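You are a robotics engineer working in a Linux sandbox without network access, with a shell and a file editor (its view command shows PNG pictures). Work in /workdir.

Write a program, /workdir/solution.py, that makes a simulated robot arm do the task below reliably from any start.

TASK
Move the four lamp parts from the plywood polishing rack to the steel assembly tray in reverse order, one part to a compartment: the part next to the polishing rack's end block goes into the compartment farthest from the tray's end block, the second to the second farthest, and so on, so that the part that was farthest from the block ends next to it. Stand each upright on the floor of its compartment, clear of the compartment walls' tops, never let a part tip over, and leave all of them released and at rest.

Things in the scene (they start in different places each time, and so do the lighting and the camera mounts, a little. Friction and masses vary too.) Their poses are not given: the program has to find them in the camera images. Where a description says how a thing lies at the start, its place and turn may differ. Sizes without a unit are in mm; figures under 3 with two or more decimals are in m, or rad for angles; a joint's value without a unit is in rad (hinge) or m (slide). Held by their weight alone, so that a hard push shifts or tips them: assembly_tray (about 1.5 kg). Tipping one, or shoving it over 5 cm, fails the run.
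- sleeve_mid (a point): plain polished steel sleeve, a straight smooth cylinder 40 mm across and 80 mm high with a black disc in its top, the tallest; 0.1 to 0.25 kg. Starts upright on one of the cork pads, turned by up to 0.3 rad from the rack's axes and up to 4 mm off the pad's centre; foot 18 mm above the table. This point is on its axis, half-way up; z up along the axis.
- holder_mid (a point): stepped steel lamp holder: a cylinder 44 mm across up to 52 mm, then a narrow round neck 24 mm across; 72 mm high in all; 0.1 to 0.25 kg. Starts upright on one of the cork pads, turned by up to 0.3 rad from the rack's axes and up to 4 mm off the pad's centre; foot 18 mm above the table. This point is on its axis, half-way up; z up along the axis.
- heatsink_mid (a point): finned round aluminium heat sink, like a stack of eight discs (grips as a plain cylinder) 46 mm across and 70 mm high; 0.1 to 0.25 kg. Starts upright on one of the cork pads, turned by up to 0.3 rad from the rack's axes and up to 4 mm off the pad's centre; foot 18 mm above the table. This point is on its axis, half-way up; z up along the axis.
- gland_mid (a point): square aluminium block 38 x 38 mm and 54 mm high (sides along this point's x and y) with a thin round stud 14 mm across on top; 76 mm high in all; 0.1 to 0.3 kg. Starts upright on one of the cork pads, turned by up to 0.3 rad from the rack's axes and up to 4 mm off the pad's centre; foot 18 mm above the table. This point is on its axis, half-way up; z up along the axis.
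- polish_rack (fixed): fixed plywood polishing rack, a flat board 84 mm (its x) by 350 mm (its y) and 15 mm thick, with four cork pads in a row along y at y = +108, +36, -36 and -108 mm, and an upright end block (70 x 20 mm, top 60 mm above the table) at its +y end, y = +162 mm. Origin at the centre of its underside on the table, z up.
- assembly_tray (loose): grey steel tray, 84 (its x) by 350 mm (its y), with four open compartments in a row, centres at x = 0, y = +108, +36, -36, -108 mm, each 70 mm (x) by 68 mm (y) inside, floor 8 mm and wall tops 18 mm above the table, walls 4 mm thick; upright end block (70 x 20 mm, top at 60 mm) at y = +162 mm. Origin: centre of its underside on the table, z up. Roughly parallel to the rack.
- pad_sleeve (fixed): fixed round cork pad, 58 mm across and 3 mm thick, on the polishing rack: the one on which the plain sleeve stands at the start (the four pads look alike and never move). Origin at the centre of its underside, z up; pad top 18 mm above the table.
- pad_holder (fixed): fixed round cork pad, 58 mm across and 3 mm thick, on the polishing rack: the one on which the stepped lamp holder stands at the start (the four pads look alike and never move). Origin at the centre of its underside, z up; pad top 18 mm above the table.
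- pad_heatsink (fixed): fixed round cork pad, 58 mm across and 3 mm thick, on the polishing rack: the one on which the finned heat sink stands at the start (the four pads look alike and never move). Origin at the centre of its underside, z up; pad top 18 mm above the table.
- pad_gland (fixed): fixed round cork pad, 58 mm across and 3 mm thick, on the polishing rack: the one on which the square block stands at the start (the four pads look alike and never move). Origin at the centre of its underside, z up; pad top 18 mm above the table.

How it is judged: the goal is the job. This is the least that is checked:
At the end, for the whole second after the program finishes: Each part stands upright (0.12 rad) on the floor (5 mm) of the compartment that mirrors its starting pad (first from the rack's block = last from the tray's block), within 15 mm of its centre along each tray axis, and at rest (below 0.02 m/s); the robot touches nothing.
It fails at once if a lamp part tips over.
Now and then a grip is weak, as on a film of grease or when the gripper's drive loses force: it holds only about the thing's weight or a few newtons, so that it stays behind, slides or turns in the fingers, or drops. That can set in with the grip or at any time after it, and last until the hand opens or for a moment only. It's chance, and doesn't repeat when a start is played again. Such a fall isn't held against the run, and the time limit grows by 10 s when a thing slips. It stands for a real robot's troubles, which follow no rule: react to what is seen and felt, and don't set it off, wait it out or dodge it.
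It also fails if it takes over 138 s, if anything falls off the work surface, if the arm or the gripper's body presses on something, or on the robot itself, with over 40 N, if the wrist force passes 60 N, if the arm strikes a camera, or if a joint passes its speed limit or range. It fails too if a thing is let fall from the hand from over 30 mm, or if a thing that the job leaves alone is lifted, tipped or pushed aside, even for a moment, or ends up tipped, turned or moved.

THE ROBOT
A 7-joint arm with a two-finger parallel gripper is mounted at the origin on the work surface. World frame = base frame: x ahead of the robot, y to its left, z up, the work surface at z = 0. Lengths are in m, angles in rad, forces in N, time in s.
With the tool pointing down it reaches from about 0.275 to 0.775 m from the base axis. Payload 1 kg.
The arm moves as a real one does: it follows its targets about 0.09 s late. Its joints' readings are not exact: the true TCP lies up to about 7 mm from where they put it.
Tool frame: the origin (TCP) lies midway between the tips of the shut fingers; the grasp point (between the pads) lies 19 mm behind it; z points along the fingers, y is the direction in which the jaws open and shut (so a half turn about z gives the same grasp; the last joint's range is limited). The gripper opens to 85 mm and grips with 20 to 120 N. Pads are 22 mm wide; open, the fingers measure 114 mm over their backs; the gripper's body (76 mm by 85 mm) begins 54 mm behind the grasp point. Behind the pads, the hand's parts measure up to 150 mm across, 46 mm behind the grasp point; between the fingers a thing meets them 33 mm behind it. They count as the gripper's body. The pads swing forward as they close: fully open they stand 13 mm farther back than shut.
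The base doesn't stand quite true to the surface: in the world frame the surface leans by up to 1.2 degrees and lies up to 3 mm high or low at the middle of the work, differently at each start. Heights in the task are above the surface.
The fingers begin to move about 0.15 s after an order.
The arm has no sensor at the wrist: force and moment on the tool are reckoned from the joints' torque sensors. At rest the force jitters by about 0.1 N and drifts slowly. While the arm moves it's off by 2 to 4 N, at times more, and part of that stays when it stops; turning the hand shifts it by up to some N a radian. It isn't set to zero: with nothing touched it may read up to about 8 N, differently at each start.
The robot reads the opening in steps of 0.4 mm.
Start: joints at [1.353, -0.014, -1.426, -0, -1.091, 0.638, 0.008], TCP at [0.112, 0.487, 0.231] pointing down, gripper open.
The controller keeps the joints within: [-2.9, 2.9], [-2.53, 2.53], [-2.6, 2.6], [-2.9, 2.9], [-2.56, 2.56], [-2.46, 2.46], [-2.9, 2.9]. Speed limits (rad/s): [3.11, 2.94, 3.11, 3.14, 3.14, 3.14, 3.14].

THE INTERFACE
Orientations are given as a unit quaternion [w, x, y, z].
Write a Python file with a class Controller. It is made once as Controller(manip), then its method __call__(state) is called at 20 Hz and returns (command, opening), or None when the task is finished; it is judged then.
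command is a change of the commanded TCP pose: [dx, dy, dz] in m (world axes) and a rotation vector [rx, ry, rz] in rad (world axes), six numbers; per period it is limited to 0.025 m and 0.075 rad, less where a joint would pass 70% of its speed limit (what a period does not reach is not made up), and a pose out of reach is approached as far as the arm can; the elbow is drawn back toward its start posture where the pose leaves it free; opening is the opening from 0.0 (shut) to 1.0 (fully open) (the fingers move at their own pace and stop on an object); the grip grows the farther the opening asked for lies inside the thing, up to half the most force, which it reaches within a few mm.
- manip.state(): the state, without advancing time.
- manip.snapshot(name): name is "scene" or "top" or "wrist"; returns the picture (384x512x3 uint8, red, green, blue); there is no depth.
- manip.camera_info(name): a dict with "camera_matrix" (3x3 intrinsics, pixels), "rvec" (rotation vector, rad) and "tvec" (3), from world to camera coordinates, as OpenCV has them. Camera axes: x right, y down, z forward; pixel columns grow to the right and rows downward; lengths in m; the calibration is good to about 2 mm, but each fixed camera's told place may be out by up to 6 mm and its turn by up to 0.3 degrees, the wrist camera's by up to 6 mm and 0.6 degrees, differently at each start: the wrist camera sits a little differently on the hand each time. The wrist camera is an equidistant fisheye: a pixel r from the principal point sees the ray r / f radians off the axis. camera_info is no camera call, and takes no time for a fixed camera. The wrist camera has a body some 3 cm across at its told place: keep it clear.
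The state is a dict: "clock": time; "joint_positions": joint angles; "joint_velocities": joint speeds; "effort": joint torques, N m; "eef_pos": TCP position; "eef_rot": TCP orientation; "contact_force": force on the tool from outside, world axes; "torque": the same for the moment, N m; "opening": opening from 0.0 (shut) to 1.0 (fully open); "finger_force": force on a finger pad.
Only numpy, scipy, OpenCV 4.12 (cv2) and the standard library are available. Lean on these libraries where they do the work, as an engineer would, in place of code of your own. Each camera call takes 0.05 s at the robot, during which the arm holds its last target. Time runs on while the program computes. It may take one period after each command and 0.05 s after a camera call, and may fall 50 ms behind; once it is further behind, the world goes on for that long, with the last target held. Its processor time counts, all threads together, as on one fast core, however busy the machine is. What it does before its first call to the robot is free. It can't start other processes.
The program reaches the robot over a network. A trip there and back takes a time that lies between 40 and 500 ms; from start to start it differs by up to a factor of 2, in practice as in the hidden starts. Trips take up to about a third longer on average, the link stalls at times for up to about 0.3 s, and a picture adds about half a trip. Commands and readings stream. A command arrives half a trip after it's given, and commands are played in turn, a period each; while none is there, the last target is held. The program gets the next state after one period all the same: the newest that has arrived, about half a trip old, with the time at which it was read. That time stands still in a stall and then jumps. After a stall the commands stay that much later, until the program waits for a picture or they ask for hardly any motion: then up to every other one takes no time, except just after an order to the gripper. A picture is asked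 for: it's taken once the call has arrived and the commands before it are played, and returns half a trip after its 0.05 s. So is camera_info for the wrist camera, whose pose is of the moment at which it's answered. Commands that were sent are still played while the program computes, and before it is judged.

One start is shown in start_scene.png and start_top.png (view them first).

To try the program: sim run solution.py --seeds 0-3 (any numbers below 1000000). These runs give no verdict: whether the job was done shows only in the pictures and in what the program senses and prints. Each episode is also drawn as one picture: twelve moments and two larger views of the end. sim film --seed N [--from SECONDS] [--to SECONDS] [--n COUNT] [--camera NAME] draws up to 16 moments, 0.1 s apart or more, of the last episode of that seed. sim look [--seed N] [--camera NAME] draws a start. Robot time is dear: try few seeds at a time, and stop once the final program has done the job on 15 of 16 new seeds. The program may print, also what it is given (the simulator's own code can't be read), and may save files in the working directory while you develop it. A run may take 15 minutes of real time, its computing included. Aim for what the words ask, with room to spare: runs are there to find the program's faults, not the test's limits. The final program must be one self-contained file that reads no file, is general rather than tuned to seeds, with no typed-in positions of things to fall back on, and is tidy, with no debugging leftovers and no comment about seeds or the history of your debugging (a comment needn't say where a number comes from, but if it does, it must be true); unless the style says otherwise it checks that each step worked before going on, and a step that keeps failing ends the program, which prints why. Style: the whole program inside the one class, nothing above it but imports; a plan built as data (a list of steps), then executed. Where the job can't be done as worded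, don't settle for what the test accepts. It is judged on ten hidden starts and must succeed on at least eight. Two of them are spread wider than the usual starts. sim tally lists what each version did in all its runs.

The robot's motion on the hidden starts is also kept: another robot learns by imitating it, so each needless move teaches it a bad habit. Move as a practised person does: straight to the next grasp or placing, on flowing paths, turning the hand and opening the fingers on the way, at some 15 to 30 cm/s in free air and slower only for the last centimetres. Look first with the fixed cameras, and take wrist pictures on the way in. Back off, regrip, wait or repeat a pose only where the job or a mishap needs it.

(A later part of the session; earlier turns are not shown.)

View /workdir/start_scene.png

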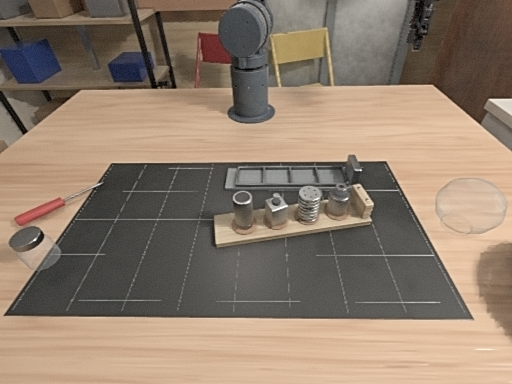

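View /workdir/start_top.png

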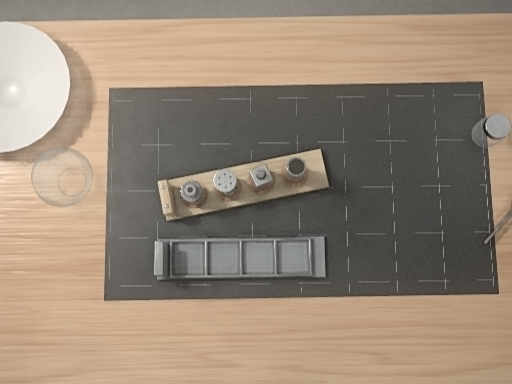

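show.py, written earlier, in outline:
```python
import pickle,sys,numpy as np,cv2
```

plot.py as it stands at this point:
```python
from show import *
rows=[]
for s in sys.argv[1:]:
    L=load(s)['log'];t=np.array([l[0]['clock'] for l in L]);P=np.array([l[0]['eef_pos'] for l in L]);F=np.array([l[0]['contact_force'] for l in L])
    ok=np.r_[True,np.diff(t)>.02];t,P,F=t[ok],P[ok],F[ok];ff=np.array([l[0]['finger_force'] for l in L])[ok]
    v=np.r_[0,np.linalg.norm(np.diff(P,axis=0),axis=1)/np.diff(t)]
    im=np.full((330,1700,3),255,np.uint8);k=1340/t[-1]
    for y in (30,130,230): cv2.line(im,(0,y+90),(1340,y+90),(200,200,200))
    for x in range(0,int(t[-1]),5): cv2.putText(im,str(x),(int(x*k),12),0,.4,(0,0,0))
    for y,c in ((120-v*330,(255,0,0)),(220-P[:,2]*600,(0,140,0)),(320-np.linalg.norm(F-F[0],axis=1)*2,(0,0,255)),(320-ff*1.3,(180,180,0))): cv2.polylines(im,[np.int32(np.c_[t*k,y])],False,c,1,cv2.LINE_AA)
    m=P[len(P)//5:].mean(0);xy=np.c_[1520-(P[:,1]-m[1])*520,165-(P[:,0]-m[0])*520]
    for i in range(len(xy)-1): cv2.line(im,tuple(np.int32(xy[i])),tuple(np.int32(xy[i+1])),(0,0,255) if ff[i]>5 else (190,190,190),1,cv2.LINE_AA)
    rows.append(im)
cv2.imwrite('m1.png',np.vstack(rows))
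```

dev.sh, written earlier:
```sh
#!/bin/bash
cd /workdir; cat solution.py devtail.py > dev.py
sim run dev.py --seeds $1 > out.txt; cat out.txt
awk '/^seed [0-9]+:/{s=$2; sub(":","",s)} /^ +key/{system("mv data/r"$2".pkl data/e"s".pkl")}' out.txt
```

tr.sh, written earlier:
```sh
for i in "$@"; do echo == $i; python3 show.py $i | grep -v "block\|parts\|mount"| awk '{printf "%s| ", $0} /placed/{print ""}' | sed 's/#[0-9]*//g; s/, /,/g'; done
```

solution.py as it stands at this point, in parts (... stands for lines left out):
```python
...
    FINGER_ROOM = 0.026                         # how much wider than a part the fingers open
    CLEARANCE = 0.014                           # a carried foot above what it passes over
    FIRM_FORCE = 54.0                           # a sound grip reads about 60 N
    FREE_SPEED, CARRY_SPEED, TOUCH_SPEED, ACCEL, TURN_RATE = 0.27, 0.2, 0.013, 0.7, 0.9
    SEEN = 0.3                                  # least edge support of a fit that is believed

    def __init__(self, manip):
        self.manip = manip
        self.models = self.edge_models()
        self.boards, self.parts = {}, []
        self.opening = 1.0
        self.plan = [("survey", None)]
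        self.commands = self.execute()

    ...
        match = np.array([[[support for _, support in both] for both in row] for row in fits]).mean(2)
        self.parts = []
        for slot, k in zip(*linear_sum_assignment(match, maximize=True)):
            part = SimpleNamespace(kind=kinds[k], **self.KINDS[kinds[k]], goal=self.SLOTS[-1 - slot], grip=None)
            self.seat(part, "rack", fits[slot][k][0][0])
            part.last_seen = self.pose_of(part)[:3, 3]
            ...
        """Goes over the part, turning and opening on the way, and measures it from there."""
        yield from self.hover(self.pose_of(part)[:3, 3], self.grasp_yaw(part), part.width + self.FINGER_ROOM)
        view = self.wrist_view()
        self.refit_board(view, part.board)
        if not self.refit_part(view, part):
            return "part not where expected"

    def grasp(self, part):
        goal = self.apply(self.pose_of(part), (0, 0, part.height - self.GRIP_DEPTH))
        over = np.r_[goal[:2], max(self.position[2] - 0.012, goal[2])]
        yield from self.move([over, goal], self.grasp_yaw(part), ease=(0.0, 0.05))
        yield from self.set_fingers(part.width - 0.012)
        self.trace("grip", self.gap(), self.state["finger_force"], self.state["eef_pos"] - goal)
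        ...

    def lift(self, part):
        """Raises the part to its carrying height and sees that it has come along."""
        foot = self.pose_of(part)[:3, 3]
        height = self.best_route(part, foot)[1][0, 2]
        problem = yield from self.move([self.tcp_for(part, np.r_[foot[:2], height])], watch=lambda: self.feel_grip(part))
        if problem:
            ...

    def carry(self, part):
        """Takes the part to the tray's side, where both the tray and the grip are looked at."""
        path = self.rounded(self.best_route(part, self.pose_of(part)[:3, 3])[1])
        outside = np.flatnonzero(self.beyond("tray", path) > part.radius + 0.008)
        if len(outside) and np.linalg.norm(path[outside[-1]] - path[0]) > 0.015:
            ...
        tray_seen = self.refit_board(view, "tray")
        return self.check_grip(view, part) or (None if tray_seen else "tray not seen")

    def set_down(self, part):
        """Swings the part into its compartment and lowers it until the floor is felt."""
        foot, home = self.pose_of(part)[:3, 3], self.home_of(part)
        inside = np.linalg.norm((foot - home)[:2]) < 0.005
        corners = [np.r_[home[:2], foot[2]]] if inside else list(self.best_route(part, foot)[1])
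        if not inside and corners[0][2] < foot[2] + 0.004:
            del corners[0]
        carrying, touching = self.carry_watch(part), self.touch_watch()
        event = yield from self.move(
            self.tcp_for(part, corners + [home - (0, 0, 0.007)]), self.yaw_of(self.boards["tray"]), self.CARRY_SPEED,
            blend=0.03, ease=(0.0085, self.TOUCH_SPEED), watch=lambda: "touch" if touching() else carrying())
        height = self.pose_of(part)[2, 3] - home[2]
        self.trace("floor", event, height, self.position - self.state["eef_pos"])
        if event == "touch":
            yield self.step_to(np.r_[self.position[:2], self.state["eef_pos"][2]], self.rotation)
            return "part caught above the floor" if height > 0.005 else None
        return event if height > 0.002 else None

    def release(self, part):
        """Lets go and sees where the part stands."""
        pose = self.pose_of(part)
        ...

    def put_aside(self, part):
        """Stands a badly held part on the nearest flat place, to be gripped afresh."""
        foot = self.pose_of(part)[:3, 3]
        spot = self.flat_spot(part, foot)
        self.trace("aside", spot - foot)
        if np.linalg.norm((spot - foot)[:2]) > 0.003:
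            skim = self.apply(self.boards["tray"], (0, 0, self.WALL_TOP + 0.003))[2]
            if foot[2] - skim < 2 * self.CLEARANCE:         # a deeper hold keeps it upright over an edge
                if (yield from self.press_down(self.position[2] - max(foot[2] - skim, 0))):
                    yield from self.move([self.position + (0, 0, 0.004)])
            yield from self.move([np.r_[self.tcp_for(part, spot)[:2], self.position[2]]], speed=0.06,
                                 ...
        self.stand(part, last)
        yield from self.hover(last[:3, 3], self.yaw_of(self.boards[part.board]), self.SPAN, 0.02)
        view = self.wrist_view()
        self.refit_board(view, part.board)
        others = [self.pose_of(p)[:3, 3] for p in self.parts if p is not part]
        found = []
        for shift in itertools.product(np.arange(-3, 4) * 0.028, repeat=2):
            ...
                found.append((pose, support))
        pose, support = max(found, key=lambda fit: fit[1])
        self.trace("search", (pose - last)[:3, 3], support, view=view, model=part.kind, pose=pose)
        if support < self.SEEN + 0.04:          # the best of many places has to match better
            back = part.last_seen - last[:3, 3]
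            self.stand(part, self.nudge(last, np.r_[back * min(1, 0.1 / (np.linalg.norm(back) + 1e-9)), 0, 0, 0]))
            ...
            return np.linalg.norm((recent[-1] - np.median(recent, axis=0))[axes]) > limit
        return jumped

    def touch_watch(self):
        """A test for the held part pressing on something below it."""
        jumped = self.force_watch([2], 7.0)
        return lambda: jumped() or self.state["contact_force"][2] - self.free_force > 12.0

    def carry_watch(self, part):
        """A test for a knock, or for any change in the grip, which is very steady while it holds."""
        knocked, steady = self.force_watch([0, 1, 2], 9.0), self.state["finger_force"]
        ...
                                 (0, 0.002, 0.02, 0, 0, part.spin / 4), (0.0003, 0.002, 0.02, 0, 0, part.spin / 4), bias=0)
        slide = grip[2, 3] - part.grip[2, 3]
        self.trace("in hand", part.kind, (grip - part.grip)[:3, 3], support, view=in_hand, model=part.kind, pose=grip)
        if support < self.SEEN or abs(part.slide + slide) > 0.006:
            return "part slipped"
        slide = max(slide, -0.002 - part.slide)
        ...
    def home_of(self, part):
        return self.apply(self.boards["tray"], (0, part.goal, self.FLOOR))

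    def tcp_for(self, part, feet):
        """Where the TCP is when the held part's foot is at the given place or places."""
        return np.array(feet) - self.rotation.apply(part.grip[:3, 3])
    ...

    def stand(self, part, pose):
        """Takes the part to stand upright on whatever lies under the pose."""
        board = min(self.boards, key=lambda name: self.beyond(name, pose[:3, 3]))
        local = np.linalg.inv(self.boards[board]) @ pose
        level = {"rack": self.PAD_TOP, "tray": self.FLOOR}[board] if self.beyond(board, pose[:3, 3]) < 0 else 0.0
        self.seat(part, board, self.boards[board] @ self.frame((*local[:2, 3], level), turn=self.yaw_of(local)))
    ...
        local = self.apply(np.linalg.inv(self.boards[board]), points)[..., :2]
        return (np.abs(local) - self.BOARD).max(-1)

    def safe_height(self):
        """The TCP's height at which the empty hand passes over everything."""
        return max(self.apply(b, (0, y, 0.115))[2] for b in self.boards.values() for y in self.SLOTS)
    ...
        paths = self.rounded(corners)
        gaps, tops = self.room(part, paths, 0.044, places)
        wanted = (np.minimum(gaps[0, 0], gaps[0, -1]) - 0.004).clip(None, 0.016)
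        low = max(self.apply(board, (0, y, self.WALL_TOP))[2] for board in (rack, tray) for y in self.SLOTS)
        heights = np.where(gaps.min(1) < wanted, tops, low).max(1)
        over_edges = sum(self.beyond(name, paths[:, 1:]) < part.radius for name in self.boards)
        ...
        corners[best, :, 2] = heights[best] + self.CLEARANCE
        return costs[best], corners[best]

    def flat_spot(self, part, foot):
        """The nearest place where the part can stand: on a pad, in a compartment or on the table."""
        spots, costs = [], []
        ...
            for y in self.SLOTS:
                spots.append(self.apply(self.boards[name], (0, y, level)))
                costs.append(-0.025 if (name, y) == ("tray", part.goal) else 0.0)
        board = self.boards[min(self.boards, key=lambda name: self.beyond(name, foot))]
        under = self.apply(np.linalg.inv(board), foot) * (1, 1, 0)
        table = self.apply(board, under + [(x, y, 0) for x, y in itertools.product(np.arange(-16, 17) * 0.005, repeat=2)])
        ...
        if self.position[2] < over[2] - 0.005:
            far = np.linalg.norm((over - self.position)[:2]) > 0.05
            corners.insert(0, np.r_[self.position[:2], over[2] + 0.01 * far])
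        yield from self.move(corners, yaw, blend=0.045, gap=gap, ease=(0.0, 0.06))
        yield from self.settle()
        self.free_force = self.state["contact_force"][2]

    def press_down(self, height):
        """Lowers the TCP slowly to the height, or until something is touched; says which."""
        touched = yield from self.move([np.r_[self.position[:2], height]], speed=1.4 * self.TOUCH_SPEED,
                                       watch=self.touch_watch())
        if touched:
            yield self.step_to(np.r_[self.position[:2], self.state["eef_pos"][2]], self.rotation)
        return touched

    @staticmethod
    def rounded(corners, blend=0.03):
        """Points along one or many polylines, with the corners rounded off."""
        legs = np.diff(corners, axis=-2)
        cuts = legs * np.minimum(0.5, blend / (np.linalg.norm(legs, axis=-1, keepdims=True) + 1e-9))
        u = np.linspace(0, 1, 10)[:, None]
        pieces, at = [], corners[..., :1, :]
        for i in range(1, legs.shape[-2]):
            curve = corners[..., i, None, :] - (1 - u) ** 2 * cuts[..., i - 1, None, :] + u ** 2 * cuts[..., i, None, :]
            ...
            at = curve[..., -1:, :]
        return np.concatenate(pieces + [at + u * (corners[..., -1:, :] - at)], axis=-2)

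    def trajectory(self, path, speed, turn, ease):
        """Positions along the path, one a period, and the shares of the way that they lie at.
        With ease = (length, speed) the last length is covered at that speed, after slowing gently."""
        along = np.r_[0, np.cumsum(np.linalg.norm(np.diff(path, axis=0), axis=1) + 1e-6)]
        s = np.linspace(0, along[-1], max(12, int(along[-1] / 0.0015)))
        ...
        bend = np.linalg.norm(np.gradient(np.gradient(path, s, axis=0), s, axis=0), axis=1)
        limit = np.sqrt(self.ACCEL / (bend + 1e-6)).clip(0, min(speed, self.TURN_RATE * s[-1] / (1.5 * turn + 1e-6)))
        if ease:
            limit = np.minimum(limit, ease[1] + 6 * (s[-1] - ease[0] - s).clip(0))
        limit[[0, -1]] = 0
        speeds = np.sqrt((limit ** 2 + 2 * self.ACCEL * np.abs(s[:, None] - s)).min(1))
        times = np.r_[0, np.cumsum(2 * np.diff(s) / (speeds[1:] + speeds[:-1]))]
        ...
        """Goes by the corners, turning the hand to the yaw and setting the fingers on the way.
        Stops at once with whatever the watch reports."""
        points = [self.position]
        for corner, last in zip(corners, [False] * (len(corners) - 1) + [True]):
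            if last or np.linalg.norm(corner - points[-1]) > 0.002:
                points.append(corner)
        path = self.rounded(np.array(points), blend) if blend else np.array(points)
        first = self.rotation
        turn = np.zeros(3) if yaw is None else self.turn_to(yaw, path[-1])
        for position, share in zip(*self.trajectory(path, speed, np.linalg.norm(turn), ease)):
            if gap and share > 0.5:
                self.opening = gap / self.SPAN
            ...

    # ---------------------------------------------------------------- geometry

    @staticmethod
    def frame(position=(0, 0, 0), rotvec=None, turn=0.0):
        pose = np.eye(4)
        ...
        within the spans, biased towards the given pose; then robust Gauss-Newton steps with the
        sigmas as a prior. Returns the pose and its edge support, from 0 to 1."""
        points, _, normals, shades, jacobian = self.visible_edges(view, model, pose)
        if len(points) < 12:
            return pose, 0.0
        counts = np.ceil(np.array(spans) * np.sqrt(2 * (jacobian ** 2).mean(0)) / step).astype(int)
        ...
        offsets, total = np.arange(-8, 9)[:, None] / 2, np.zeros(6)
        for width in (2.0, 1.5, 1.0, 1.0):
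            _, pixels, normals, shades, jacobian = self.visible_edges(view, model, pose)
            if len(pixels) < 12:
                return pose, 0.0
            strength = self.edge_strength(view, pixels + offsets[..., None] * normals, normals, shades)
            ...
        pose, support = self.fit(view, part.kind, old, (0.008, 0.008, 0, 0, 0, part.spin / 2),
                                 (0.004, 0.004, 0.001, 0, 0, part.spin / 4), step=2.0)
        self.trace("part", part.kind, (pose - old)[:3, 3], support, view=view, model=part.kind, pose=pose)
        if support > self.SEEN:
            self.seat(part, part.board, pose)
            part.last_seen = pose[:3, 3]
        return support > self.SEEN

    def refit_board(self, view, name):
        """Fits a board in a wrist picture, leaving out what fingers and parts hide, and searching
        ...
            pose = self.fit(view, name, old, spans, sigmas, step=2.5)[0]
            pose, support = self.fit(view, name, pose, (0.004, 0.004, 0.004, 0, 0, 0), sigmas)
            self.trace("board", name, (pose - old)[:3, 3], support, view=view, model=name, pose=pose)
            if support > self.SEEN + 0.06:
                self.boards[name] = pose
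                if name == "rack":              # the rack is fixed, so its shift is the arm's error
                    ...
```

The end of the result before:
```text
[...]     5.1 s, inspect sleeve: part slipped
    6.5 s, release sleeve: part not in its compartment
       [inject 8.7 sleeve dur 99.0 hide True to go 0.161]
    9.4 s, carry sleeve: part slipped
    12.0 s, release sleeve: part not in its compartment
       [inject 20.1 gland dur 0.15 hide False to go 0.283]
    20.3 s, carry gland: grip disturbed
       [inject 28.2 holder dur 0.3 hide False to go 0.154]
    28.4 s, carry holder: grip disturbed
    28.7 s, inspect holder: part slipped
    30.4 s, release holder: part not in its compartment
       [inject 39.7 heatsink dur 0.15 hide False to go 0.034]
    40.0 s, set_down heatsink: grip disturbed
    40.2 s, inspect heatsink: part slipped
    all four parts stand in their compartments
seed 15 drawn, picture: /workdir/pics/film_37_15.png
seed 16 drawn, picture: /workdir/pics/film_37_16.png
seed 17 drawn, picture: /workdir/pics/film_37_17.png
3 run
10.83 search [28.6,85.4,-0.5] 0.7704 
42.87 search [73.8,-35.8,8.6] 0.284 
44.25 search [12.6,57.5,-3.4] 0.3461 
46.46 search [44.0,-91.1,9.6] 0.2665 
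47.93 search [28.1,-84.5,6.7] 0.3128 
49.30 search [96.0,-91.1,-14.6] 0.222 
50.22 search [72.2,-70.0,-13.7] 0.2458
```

```bash
cd /workdir; python3 show.py 15 | tail -18; python3 - <<'E'
from show import *
D=load(15);T=[]
for t,e in [x for x in D['tr'] if ' search' in x[0]]:
    im=D['pics'][e['pic']][1][...,::-1].copy()
    for u in e['uv']: cv2.circle(im,tuple(np.int32(u)),1,(0,255,0),-1)
    T.append(im)
cv2.imwrite('m1.png',np.vstack([np.hstack(T[:3]),np.hstack(T[3:6])]))
E
python3 show.py 15 l 35.5 36.1;python3 show.py 13 l 28.3 28.9
```

View /workdir/m1.png

```text
36.19 in hand heatsink [0.2, -0.4, 4.2] 0.5317 #25
38.62 board tray [-2.4, 0.7, -4.7] 0.6263 #26
38.62 aside [-0.1, 0.4, -39.5] 
41.49 part heatsink [3.8, 1.7, -0.1] 0.1303 #27
42.87 board tray [-0.9, -0.5, 1.2] 0.7024 #28
42.87 search [73.8, -35.8, 8.6] 0.284 #28
44.25 board rack [-2.1, -0.2, -2.9] 0.4098 #29
44.25 search [12.6, 57.5, -3.4] 0.3461 #29
45.53 board tray [4.0, -0.8, 3.2] 0.5668 #30
45.53 part heatsink [3.9, -1.8, 0.2] 0.2867 #30
46.46 board tray [0.5, -0.6, 2.4] 0.5783 #31
46.46 search [44.0, -91.1, 9.6] 0.2665 #31
47.93 board rack [2.0, -0.2, 3.7] 0.4625 #32
47.93 search [28.1, -84.5, 6.7] 0.3128 #32
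49.30 board rack [-0.3, 0.5, -0.2] 0.524 #33
49.30 search [96.0, -91.1, -14.6] 0.222 #33
50.22 board rack [0.1, 0.9, 0.2] 0.4849 #34
50.22 search [72.2, -70.0, -13.7] 0.2458 #34
35.54 lift      [473.4  91.7  48.9] [-2.5 -0.5 -9.8] [ 0.2 -0.7 -1.9] 34.0 44.8 ff 61.3 cpu 0.000
35.59 carry     [473.7  91.2  48.8] [-2.3  0.1 -5.8] [ 0.4  0.3 -2.1] 34.0 44.8 ff 61.3 cpu 0.015
35.77 carry     [474.5  89.7  48.5] [-0.2  2.2  0.8] [ 0.7 -0.3 -1.2] 34.0 44.8 ff 61.3 cpu 0.000
35.82 carry     [475.4  86.5  48.2] [-1.4  5.2  1. ] [ 0.7 -0.2 -1.3] 34.0 44.8 ff 61.5 cpu 0.000
35.87 carry     [476.1  81.4  48.2] [-2.3 10.3  1. ] [ 0.6  0.2 -1.1] 34.0 44.8 ff 61.5 cpu 0.000
35.92 inspect   [476.1  81.4  48.2] [-2.2  9.6  1.1] [ 0.1  0.6 -1. ] 34.0 45.5 ff 19.5 cpu 0.000
35.97 inspect   [476.1  81.4  48.2] [-1.7  7.6  1.4] [-0.5  1.9 -0.4] 34.0 45.5 ff 15.8 cpu 0.000
36.02 inspect   [476.1  81.4  48.2] [-0.7  4.1  1.7] [ 0.   1.3 -1.2] 34.0 44.8 ff 64.4 cpu 0.000
36.07 carry     [476.2  81.3  48.8] [0.  1.1 1.3] [ 0.1  1.2 -1.9] 34.0 44.8 ff 64.4 cpu 0.011
28.34 carry     [605.8 159.3  52.7] [ 3.8 -0.6  2. ] [-1.1  5.3  1.7] 34.0 44.8 ff 61.1 cpu 0.000
28.39 carry     [601.  159.7  52.7] [ 8.7 -1.1  2.1] [-1.4  5.   1.6] 34.0 44.8 ff 61.1 cpu 0.000
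28.44 carry     [594.4 160.3  52.7] [15.2 -1.7  2.1] [-1.6  4.9  1.3] 34.0 44.8 ff 61.1 cpu 0.000
28.49 carry     [586.1 161.   52.7] [23.  -2.5  2.4] [-0.6  5.3  1.9] 34.0 44.8 ff 61.1 cpu 0.000
28.54 carry     [576.6 161.8  52.7] [30.4 -3.3  2.5] [0.5 5.6 2.2] 34.0 44.8 ff 61.1 cpu 0.000
28.59 carry     [566.7 162.5  52.7] [35.6 -3.6  2.3] [1.  5.3 3.2] 34.0 44.8 ff 61.1 cpu 0.000
28.64 carry     [556.8 163.1  52.7] [38.  -3.7  1.9] [1.1 4.8 2.3] 34.0 44.8 ff 61.1 cpu 0.000
28.69 inspect   [556.8 163.1  52.7] [28.8 -3.1  1.6] [1.2 5.4 2. ] 34.0 44.8 ff 62.7 cpu 0.000
28.74 inspect   [556.8 163.1  52.7] [18.8 -2.3  1.5] [1.8 3.6 1.2] 34.0 44.8 ff 62.8 cpu 0.000
28.79 inspect   [556.8 163.1  52.7] [ 8.6 -1.6  1.6] [0.7 3.8 1.3] 34.0 45.5 ff 15.7 cpu 0.000
28.84 carry     [556.7 163.   53.3] [ 0.9 -1.3  1.2] [-1.1  4.6  0.3] 34.0 45.5 ff 11.1 cpu 0.010
```

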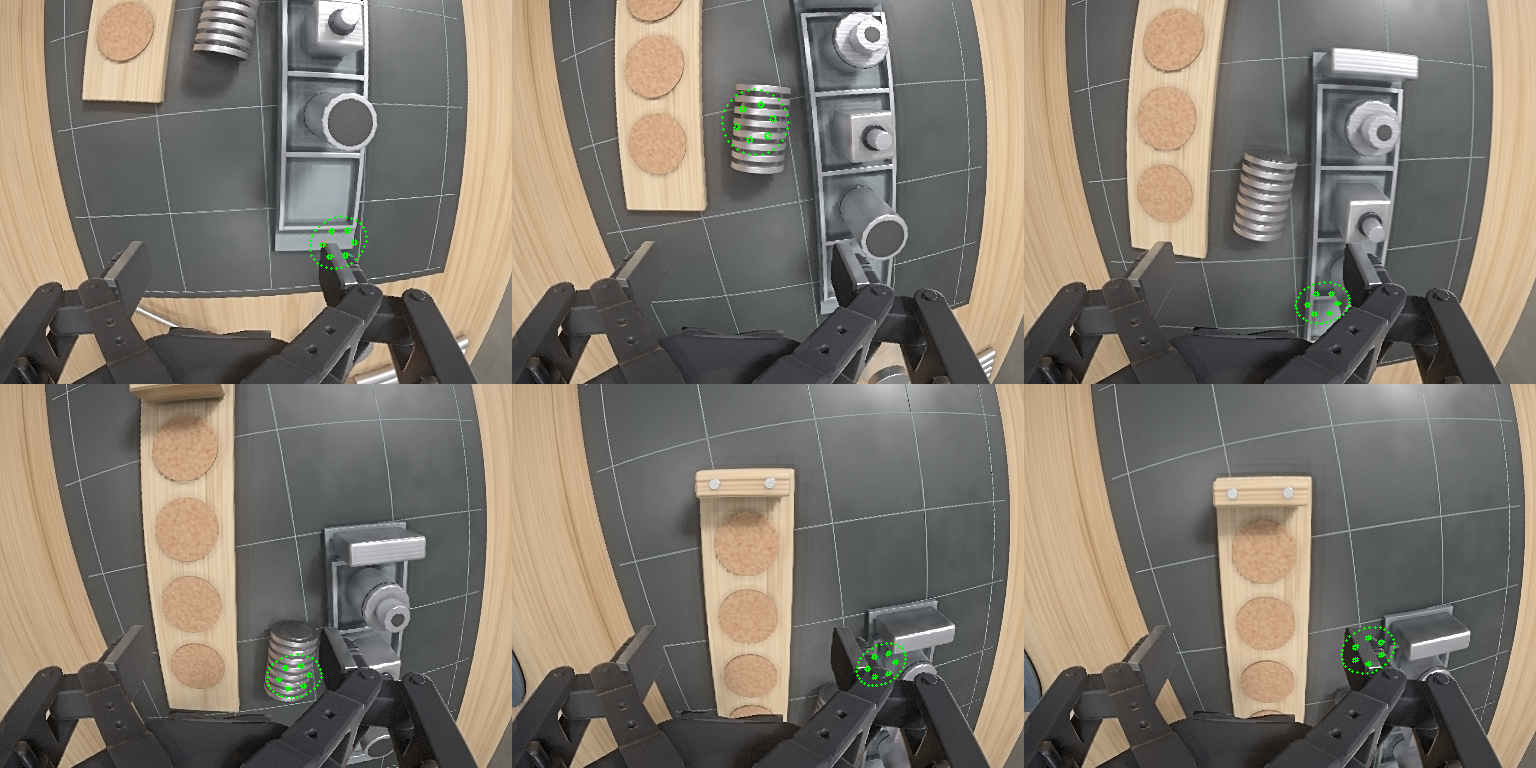

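```bash
cd /workdir; python3 - <<'E'
s=open('solution.py').read()
def rep(a,b,n=1):
    global s
    assert s.count(a)==n,a
    s=s.replace(a,b)
def between(a,b,new):
    global s
    i=s.index(a);j=s.index(b,i);s=s[:i]+new+s[j:]
between("    KINDS = {","\n    PERIOD",'''    KINDS = {       # spin: the range of its turn; match: the least edge support in a wrist picture
        "sleeve": dict(width=0.040, height=0.080, radius=0.020, spin=0.0, match=0.32),
        "holder": dict(width=0.044, height=0.072, radius=0.022, spin=0.0, match=0.32),
        "heatsink": dict(width=0.046, height=0.070, radius=0.023, spin=0.5, match=0.4),
        "gland": dict(width=0.038, height=0.076, radius=0.027, spin=0.4, match=0.3),
    }
''')
rep("0.27, 0.2, 0.013, 0.7, 0.9","0.27, 0.2, 0.014, 0.7, 0.9")
rep("SEEN = 0.3                                  # least edge support of a fit that is believed","SEEN = 0.35                                 # the least edge support for any other fit")
rep("if support > self.SEEN + 0.06:","if support > self.SEEN:")
rep("if support < self.SEEN + 0.04:          # the best","if support < part.match + 0.04:         # the best")
rep("if support < self.SEEN or abs(part.slide","if support < part.match or abs(part.slide")
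rep('''        if support > self.SEEN:
            self.seat(part''','''        if support > part.match:
            self.seat(part''')
rep("        return support > self.SEEN\n","        return support > part.match\n")
rep('''        self.refit_board(view, part.board)
        others =''','''        self.refit_board(view, part.board)
        view = self.without(view, self.finger_solids())
        others =''')
rep("if len(points) < 12:","if len(points) < 24:");rep("if len(pixels) < 12:","if len(pixels) < 24:")
rep('''        self.opening = 1.0
''','''        self.state = None
        self.position, self.rotation, self.opening = None, None, 1.0    # as commanded
        self.free_force = 0.0                   # the upward force that is read with nothing touched
        self.wrist_info, self.camera_from_hand = None, None
''')
rep('''            part = SimpleNamespace(kind=kinds[k], **self.KINDS[kinds[k]], goal=self.SLOTS[-1 - slot], grip=None)''','''            part = SimpleNamespace(kind=kinds[k], goal=self.SLOTS[-1 - slot], **self.KINDS[kinds[k]])''')
rep('''        foot = self.pose_of(part)[:3, 3]
        height = self.best_route(part, foot)[1][0, 2]
        problem = yield from self.move([self.tcp_for(part, np.r_[foot[:2], height])], watch=lambda: self.feel_grip(part))
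''','''        raised = self.best_route(part, self.foot_of(part))[1][0]
        problem = yield from self.move([self.tcp_for(part, raised)], watch=lambda: self.feel_grip(part))
''')
rep("self.best_route(part, self.pose_of(part)[:3, 3])[1])","self.route_on(part))")
between("    def set_down(","    def release(",'''    def set_down(self, part):
        """Swings the part into its compartment and lowers it until the floor is felt."""
        foot, home = self.foot_of(part), self.home_of(part)
        inside = np.linalg.norm((foot - home)[:2]) < 0.005
        corners = [np.r_[home[:2], foot[2]]] if inside else list(self.route_on(part))
        problem = yield from self.move(
            self.tcp_for(part, corners + [home + (0, 0, 0.002)]), self.yaw_of(self.boards["tray"]),
            self.CARRY_SPEED, arrival=0.025, watch=self.carry_watch(part))
        if problem:
            return problem
        touched = yield from self.press_down(self.position[2] - 0.008)
        self.trace("floor", touched, self.pose_of(part)[2, 3] - home[2])
        if touched and self.pose_of(part)[2, 3] - home[2] > 0.005:
            return "part caught above the floor"

''')
rep('''        foot = self.pose_of(part)[:3, 3]
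        spot = self.flat_spot''','''        foot = self.foot_of(part)
        spot = self.flat_spot''')
rep("skim = self.apply(self.boards[\"tray\"], (0, 0, self.WALL_TOP + 0.003))[2]","skim = self.table_height(foot) + self.WALL_TOP + 0.003")
rep('''    def tcp_for(self''','''    def foot_of(self, part):
        """Where the held part's foot is, going by the commanded pose."""
        return self.position + self.rotation.apply(part.grip[:3, 3])

    def tcp_for(self''')
rep('''        board = min(self.boards, key=lambda name: self.beyond(name, pose[:3, 3]))
''','''        board = self.nearest_board(pose[:3, 3])
''')
rep("board = self.boards[min(self.boards, key=lambda name: self.beyond(name, foot))]","board = self.boards[self.nearest_board(foot)]")
rep('''    def safe_height(self''','''    def nearest_board(self, point):
        return min(self.boards, key=lambda name: self.beyond(name, point))

    def table_height(self, point):
        board = self.boards[self.nearest_board(point)]
        return point[2] - (point - board[:3, 3]) @ board[:3, 2]

    def safe_height(self''')
between("        low = max(self.apply(board","    def flat_spot",'''        low = self.table_height(end) + self.WALL_TOP
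        climbs = np.where(gaps.min(1) < wanted, tops - low, 0).max(1)
        over_edges = sum(self.beyond(name, paths[:, 1:]) < part.radius for name in self.boards)
        costs = (np.linalg.norm(np.diff(paths, axis=1), axis=2) * (1 + 0.5 * over_edges)).sum(1) + 6 * climbs
        best = costs.argmin()
        for corner in corners[best]:
            corner[2] = (low + climbs[best] if climbs[best] else self.table_height(corner) + self.WALL_TOP) + self.CLEARANCE
        return costs[best], corners[best]

    def route_on(self, part):
        """The corners of the held part's way from where it is, rising first if it is too low."""
        foot = self.foot_of(part)
        corners = self.best_route(part, foot)[1]
        ahead = corners[np.linalg.norm((corners - foot)[:, :2], axis=1) > 1e-4]
        return np.vstack([foot, corners if corners[0, 2] > foot[2] + 0.004 else ahead])

''')
rep('''path = self.rounded(self.route_on(part))
        outside = np.flatnonzero(self.beyond("tray", path) > part.radius + 0.008)
''','''path = self.rounded(self.route_on(part))
        outside = np.flatnonzero(self.beyond("tray", path) > part.radius + 0.008)
''')
between("    def press_down(","    @staticmethod\n    def rounded",'''    def press_down(self, height):
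        """Lowers the TCP slowly to the height or until something is touched, and says which. The
        command never gets far ahead of the arm, which bounds the force however late the readings are."""
        jumped = self.force_watch([2], 7.0)
        for _ in range(200):
            if jumped() or self.state["contact_force"][2] - self.free_force > 12.0:
                yield self.step_to(np.r_[self.position[:2], self.state["eef_pos"][2]], self.rotation)
                return True
            if self.position[2] <= height:
                break
            ahead = self.state["eef_pos"][2] - self.position[2] > 0.004
            yield self.step_to(self.position - (0, 0, 0 if ahead else self.TOUCH_SPEED * self.PERIOD), self.rotation)
        return False

''')
between("    def touch_watch","    def carry_watch","")
rep("self.position[2] - max(foot[2] - skim, 0)","self.position[2] - (foot[2] - skim)")
rep("ease=(0.0, 0.05)","arrival=0.05");rep("ease=(0.0, 0.06)","arrival=0.06")
rep("speed, turn, ease):","speed, turn, arrival):")
rep("With ease = (length, speed) the last length is covered at that speed, after slowing gently.","With an arrival speed, the last centimetres slow down gently to it.")
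rep('''        if ease:
            limit = np.minimum(limit, ease[1] + 6 * (s[-1] - ease[0] - s).clip(0))''','''        if arrival:
            limit = np.minimum(limit, arrival + 6 * (s[-1] - s))''')
rep("ease=None","arrival=None");rep("np.linalg.norm(turn), ease)","np.linalg.norm(turn), arrival)")
rep('''        for corner, last in zip(corners, [False] * (len(corners) - 1) + [True]):
            if last or np.linalg.norm(corner - points[-1]) > 0.002:
                points.append(corner)
''','''        for corner in corners[:-1]:
            if min(np.linalg.norm(corner - points[-1]), np.linalg.norm(corner - corners[-1])) > 0.002:
                points.append(corner)
        points.append(corners[-1])
''')
rep('''        path = self.rounded(self.route_on(part))
''','''        path = self.rounded(self.route_on(part))
''')
rep("return np.vstack([foot, corners if corners[0, 2] > foot[2] + 0.004 else ahead])","return np.vstack([foot, corners if corners[0, 2] > foot[2] + 0.004 or not len(ahead) else ahead])")
open('solution.py','w').write(s)
E
python3 - <<'E'
from show import *
for s in range(18):
    t=np.array([l[0]['clock'] for l in load(s)['log']]);d=np.diff(t);print(s,int((d<.005).sum()),end=' | ')
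E
./dev.sh 18-21; bash tr.sh 18 19 20 21; python3 plot.py 18 19 20 21
```

View /workdir/m1.png

```text
0 2 | 1 0 | 2 0 | 3 0 | 4 0 | 5 0 | 6 0 | 7 0 | 8 0 | 9 0 | 10 0 | 11 0 | 12 0 | 13 3 | 14 0 | 15 0 | 16 0 | 17 0 | seed 18: ran (32.74 s, 0.28 s of it while the program computed)
  peaks (forces smoothed over 0.04 s; joint_speed as a share of its limit): {'wrist_N': 29.67, 'joint_speed': 0.27}
  printed:
    key 82441
    all four parts stand in their compartments
seed 19: ran (31.88 s, 0.25 s of it while the program computed)
  peaks (forces smoothed over 0.04 s; joint_speed as a share of its limit): {'wrist_N': 32.05, 'joint_speed': 0.27}
  printed:
    key 95695
    all four parts stand in their compartments
seed 20: ran (35.82 s, 0.28 s of it while the program computed)
  peaks (forces smoothed over 0.04 s; joint_speed as a share of its limit): {'wrist_N': 30.07, 'joint_speed': 0.25}
  printed:
    key 65754
    all four parts stand in their compartments
seed 21: ran (36.46 s, 0.27 s of it while the program computed)
  peaks (forces smoothed over 0.04 s; joint_speed as a share of its limit): {'wrist_N': 26.37, 'joint_speed': 0.28}
  printed:
    key 79077
    5.6 s, lift gland: grip disturbed
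    5.9 s, inspect gland: part slipped
    7.7 s, release gland: part not in its compartment
    all four parts stand in their compartments
seed 18 drawn, picture: /workdir/pics/film_41_18.png
seed 19 drawn, picture: /workdir/pics/film_41_19.png
seed 20 drawn, picture: /workdir/pics/film_41_20.png
seed 21 drawn, picture: /workdir/pics/film_41_21.png
4 run
== 18
3.67 board rack [-2.6,-5.4,-4.2] 0.6153 | 3.67 part holder [-0.3,-0.4,0.2] 0.5506 | 4.88 grip 0.0423 62.1649 [0.3,0.4,0.1] | 5.40 in hand holder [0.1,-0.3,-0.9] 0.5151 | 6.72 board tray [-1.3,-0.5,-0.3] 0.5791 | 6.72 in hand holder [0.1,-0.3,-0.1] 0.5005 | 8.53 floor True -0.0002 | 9.06 part holder [-0.0,0.4,0.2] 0.4914 | 9.06 placed [0.4,0.2,0.2] | 
11.23 board rack [-1.3,0.1,-0.8] 0.6222 | 11.23 part gland [0.2,0.8,-0.2] 0.4586 | 12.38 grip 0.0373 60.0631 [0.0,0.5,-0.1] | 12.91 in hand gland [0.0,-0.1,-0.5] 0.4433 | 14.19 board tray [1.0,0.7,0.8] 0.5894 | 14.19 in hand gland [0.0,-0.1,-0.2] 0.5389 | 15.89 floor True -0.0014 | 16.42 part gland [0.0,0.6,-0.2] 0.4211 | 16.42 placed [0.1,1.4,-0.2] | 
18.29 board rack [1.0,0.3,1.1] 0.572 | 18.29 part sleeve [0.1,0.3,0.7] 0.5569 | 19.39 grip 0.0387 60.3393 [-0.3,0.0,-0.6] | 19.93 in hand sleeve [0.1,0.1,-0.1] 0.491 | 21.00 board tray [-0.2,-1.1,-0.7] 0.5757 | 21.00 in hand sleeve [0.1,0.1,-0.0] 0.4834 | 22.50 floor True -0.0005 | 23.02 part sleeve [0.6,0.8,0.6] 0.5449 | 23.02 placed [0.9,1.3,0.6] | 
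24.91 board rack [-0.7,-0.1,-0.4] 0.6276 | 24.91 part heatsink [0.5,-0.4,0.3] 0.5909 | 26.11 grip 0.0448 62.336 [0.3,0.6,0.2] | 26.63 in hand heatsink [0.1,0.1,-0.5] 0.5865 | 28.46 board tray [0.5,0.7,2.2] 0.4803 | 28.46 in hand heatsink [0.1,0.0,0.0] 0.6167 | 30.01 floor True -0.0013 | 30.54 part heatsink [0.3,0.0,-0.2] 0.672 | 30.54 placed [0.6,0.3,-0.2] | 
== 19
3.72 board rack [-5.8,-7.9,-8.5] 0.6544 | 3.72 part heatsink [0.4,-1.4,0.2] 0.6115 | 4.97 grip 0.0448 61.7547 [0.2,0.2,0.2] | 5.48 in hand heatsink [0.1,-0.2,-1.8] 0.5985 | 6.25 board tray [-1.3,1.7,3.2] 0.6586 | 6.25 in hand heatsink [0.1,-0.2,-0.0] 0.6004 | 9.10 floor True 0.0004 | 9.61 part heatsink [-0.3,0.4,0.7] 0.6409 | 9.61 placed [-0.1,1.8,0.7] | 
11.57 board rack [0.4,0.2,2.0] 0.5545 | 11.57 part gland [-0.2,-0.2,0.3] 0.5075 | 12.72 grip 0.037 63.1549 [0.1,0.4,-0.1] | 13.24 in hand gland [-0.1,0.1,-0.4] 0.388 | 14.26 board tray [1.2,-2.3,-1.6] 0.6612 | 14.26 in hand gland [-0.0,0.0,-0.3] 0.4496 | 15.96 floor True -0.0011 | 16.48 part gland [-0.2,0.2,-0.4] 0.403 | 16.48 placed [0.1,0.1,-0.4] | 
18.23 board rack [-0.1,0.4,-0.3] 0.5508 | 18.23 part holder [-0.2,-0.9,0.0] 0.5414 | 19.43 grip 0.0423 61.0887 [0.1,0.8,0.3] | 19.95 in hand holder [0.0,-0.1,-1.2] 0.4933 | 20.87 board tray [-0.6,0.9,0.3] 0.6577 | 20.87 in hand holder [0.0,-0.1,-0.1] 0.5003 | 22.32 floor True -0.0002 | 22.83 part holder [-0.3,0.2,-0.0] 0.4739 | 22.83 placed [-0.1,1.3,-0.0] | 
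24.70 board rack [-0.4,-1.6,-0.7] 0.5671 | 24.70 part sleeve [0.5,0.6,0.8] 0.5694 | 25.85 grip 0.0387 60.1173 [-0.1,0.5,0.0] | 26.36 in hand sleeve [0.1,-0.0,-0.9] 0.5225 | 27.73 board tray [0.7,1.2,0.6] 0.647 | 27.73 in hand sleeve [0.1,-0.1,0.0] 0.5067 | 29.27 floor True -0.0003 | 29.79 part sleeve [0.1,1.0,0.5] 0.5855 | 29.79 placed [0.5,1.9,0.5] | 
== 20
4.64 board rack [-4.6,3.1,-3.3] 0.6862 | 4.64 part gland [-0.8,1.5,0.2] 0.4631 | 5.79 grip 0.037 62.6048 [0.2,0.2,-0.1] | 6.31 in hand gland [0.1,-0.0,0.5] 0.4096 | 7.92 board tray [1.0,-0.9,-0.5] 0.7072 | 7.92 in hand gland [0.2,-0.2,-0.4] 0.4275 | 10.88 floor False -0.004 | 11.39 part gland [-0.4,2.6,-0.9] 0.4019 | 11.39 placed [-0.3,2.9,-0.9] | 
14.16 board rack [0.3,-0.3,-0.3] 0.6522 | 14.16 part holder [-0.1,0.3,0.3] 0.4985 | 15.31 grip 0.0423 61.3466 [0.1,0.3,-0.2] | 15.82 in hand holder [-0.1,-0.2,-1.0] 0.4769 | 17.04 board tray [-0.3,-0.1,0.6] 0.6546 | 17.04 in hand holder [-0.0,-0.3,0.0] 0.4676 | 19.49 floor True -0.0025 | 20.01 part holder [-0.7,2.4,-0.3] 0.4971 | 20.01 placed [-0.5,2.9,-0.3] | 
22.27 board rack [0.9,0.8,1.5] 0.5704 | 22.27 part sleeve [0.4,-1.6,0.8] 0.5915 | 23.42 grip 0.0384 61.0511 [0.1,0.3,-0.0] | 23.93 in hand sleeve [0.2,-0.2,0.5] 0.4979 | 24.75 board tray [-0.6,-1.6,-2.3] 0.6374 | 24.75 in hand sleeve [0.2,-0.2,0.0] 0.4885 | 26.75 floor True -0.0007 | 27.27 part sleeve [-0.4,1.9,0.6] 0.568 | 27.27 placed [-0.1,2.3,0.6] | 
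29.08 board rack [0.7,-0.3,0.7] 0.5578 | 29.08 part heatsink [0.1,-2.3,0.3] 0.6071 | 30.28 grip 0.0448 62.1098 [0.3,0.3,0.2] | 30.79 in hand heatsink [0.1,-0.2,0.0] 0.6168 | 31.61 board tray [-0.1,-0.0,-0.9] 0.6533 | 31.61 in hand heatsink [0.1,-0.2,-0.0] 0.6036 | 33.11 floor True -0.0003 | 33.62 part heatsink [-0.3,1.1,0.3] 0.6087 | 33.62 placed [0.1,1.5,0.3] | 
== 21
4.22 board rack [-8.3,-7.1,-3.0] 0.6862 | 4.22 part gland [-0.4,0.3,0.3] 0.5366 | 5.42 grip 0.037 61.6026 [0.2,0.1,0.1] | 5.93 aside [0.5,3.0,-9.0] | 7.65 part gland [1.1,-3.1,0.7] 0.5219 | 7.65 placed [-189.1,-348.0,11.2] | 
8.30 grip 0.037 60.0129 [0.4,0.7,0.2] | 8.82 in hand gland [-0.0,-0.3,-1.0] 0.4514 | 9.95 board tray [-1.0,0.8,-1.5] 0.6688 | 9.95 in hand gland [0.0,-0.3,0.1] 0.4669 | 12.95 floor False -0.004 | 13.47 part gland [0.9,2.4,-0.7] 0.3826 | 13.47 placed [0.9,3.1,-0.7] | 
15.93 board rack [0.3,-0.8,0.1] 0.654 | 15.93 part holder [-0.1,0.3,0.1] 0.553 | 17.08 grip 0.0423 60.1802 [-0.1,0.3,-0.0] | 17.60 in hand holder [0.0,-0.0,-1.0] 0.4744 | 18.43 board tray [-1.4,0.6,-1.1] 0.6291 | 18.43 in hand holder [0.0,-0.0,-0.0] 0.4681 | 20.98 floor True -0.0015 | 21.50 part holder [0.4,1.6,-0.4] 0.4869 | 21.50 placed [0.8,2.6,-0.4] | 
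23.32 board rack [1.9,0.2,0.3] 0.6114 | 23.32 part sleeve [-0.3,-1.4,1.1] 0.5994 | 24.48 grip 0.0387 59.7287 [0.1,0.4,0.0] | 24.99 in hand sleeve [0.1,-0.5,-0.0] 0.4956 | 25.86 board tray [-0.6,-1.5,-0.9] 0.6122 | 25.86 in hand sleeve [0.1,-0.4,-0.0] 0.4734 | 27.31 floor True 0.0005 | 27.82 part sleeve [-0.1,1.2,1.1] 0.542 | 27.82 placed [0.5,0.9,1.1] | 
29.55 board rack [-0.8,0.0,0.6] 0.5545 | 29.55 part heatsink [-0.6,-1.5,0.3] 0.5862 | 30.75 grip 0.0448 60.4279 [0.4,0.2,0.3] | 31.27 in hand heatsink [0.1,-0.5,0.2] 0.5608 | 32.20 board tray [0.6,0.2,-0.7] 0.6259 | 32.20 in hand heatsink [0.1,-0.5,0.0] 0.5527 | 33.75 floor True -0.0005 | 34.27 part heatsink [-0.4,1.3,0.2] 0.6127 | 34.27 placed [0.1,1.7,0.2] |
```

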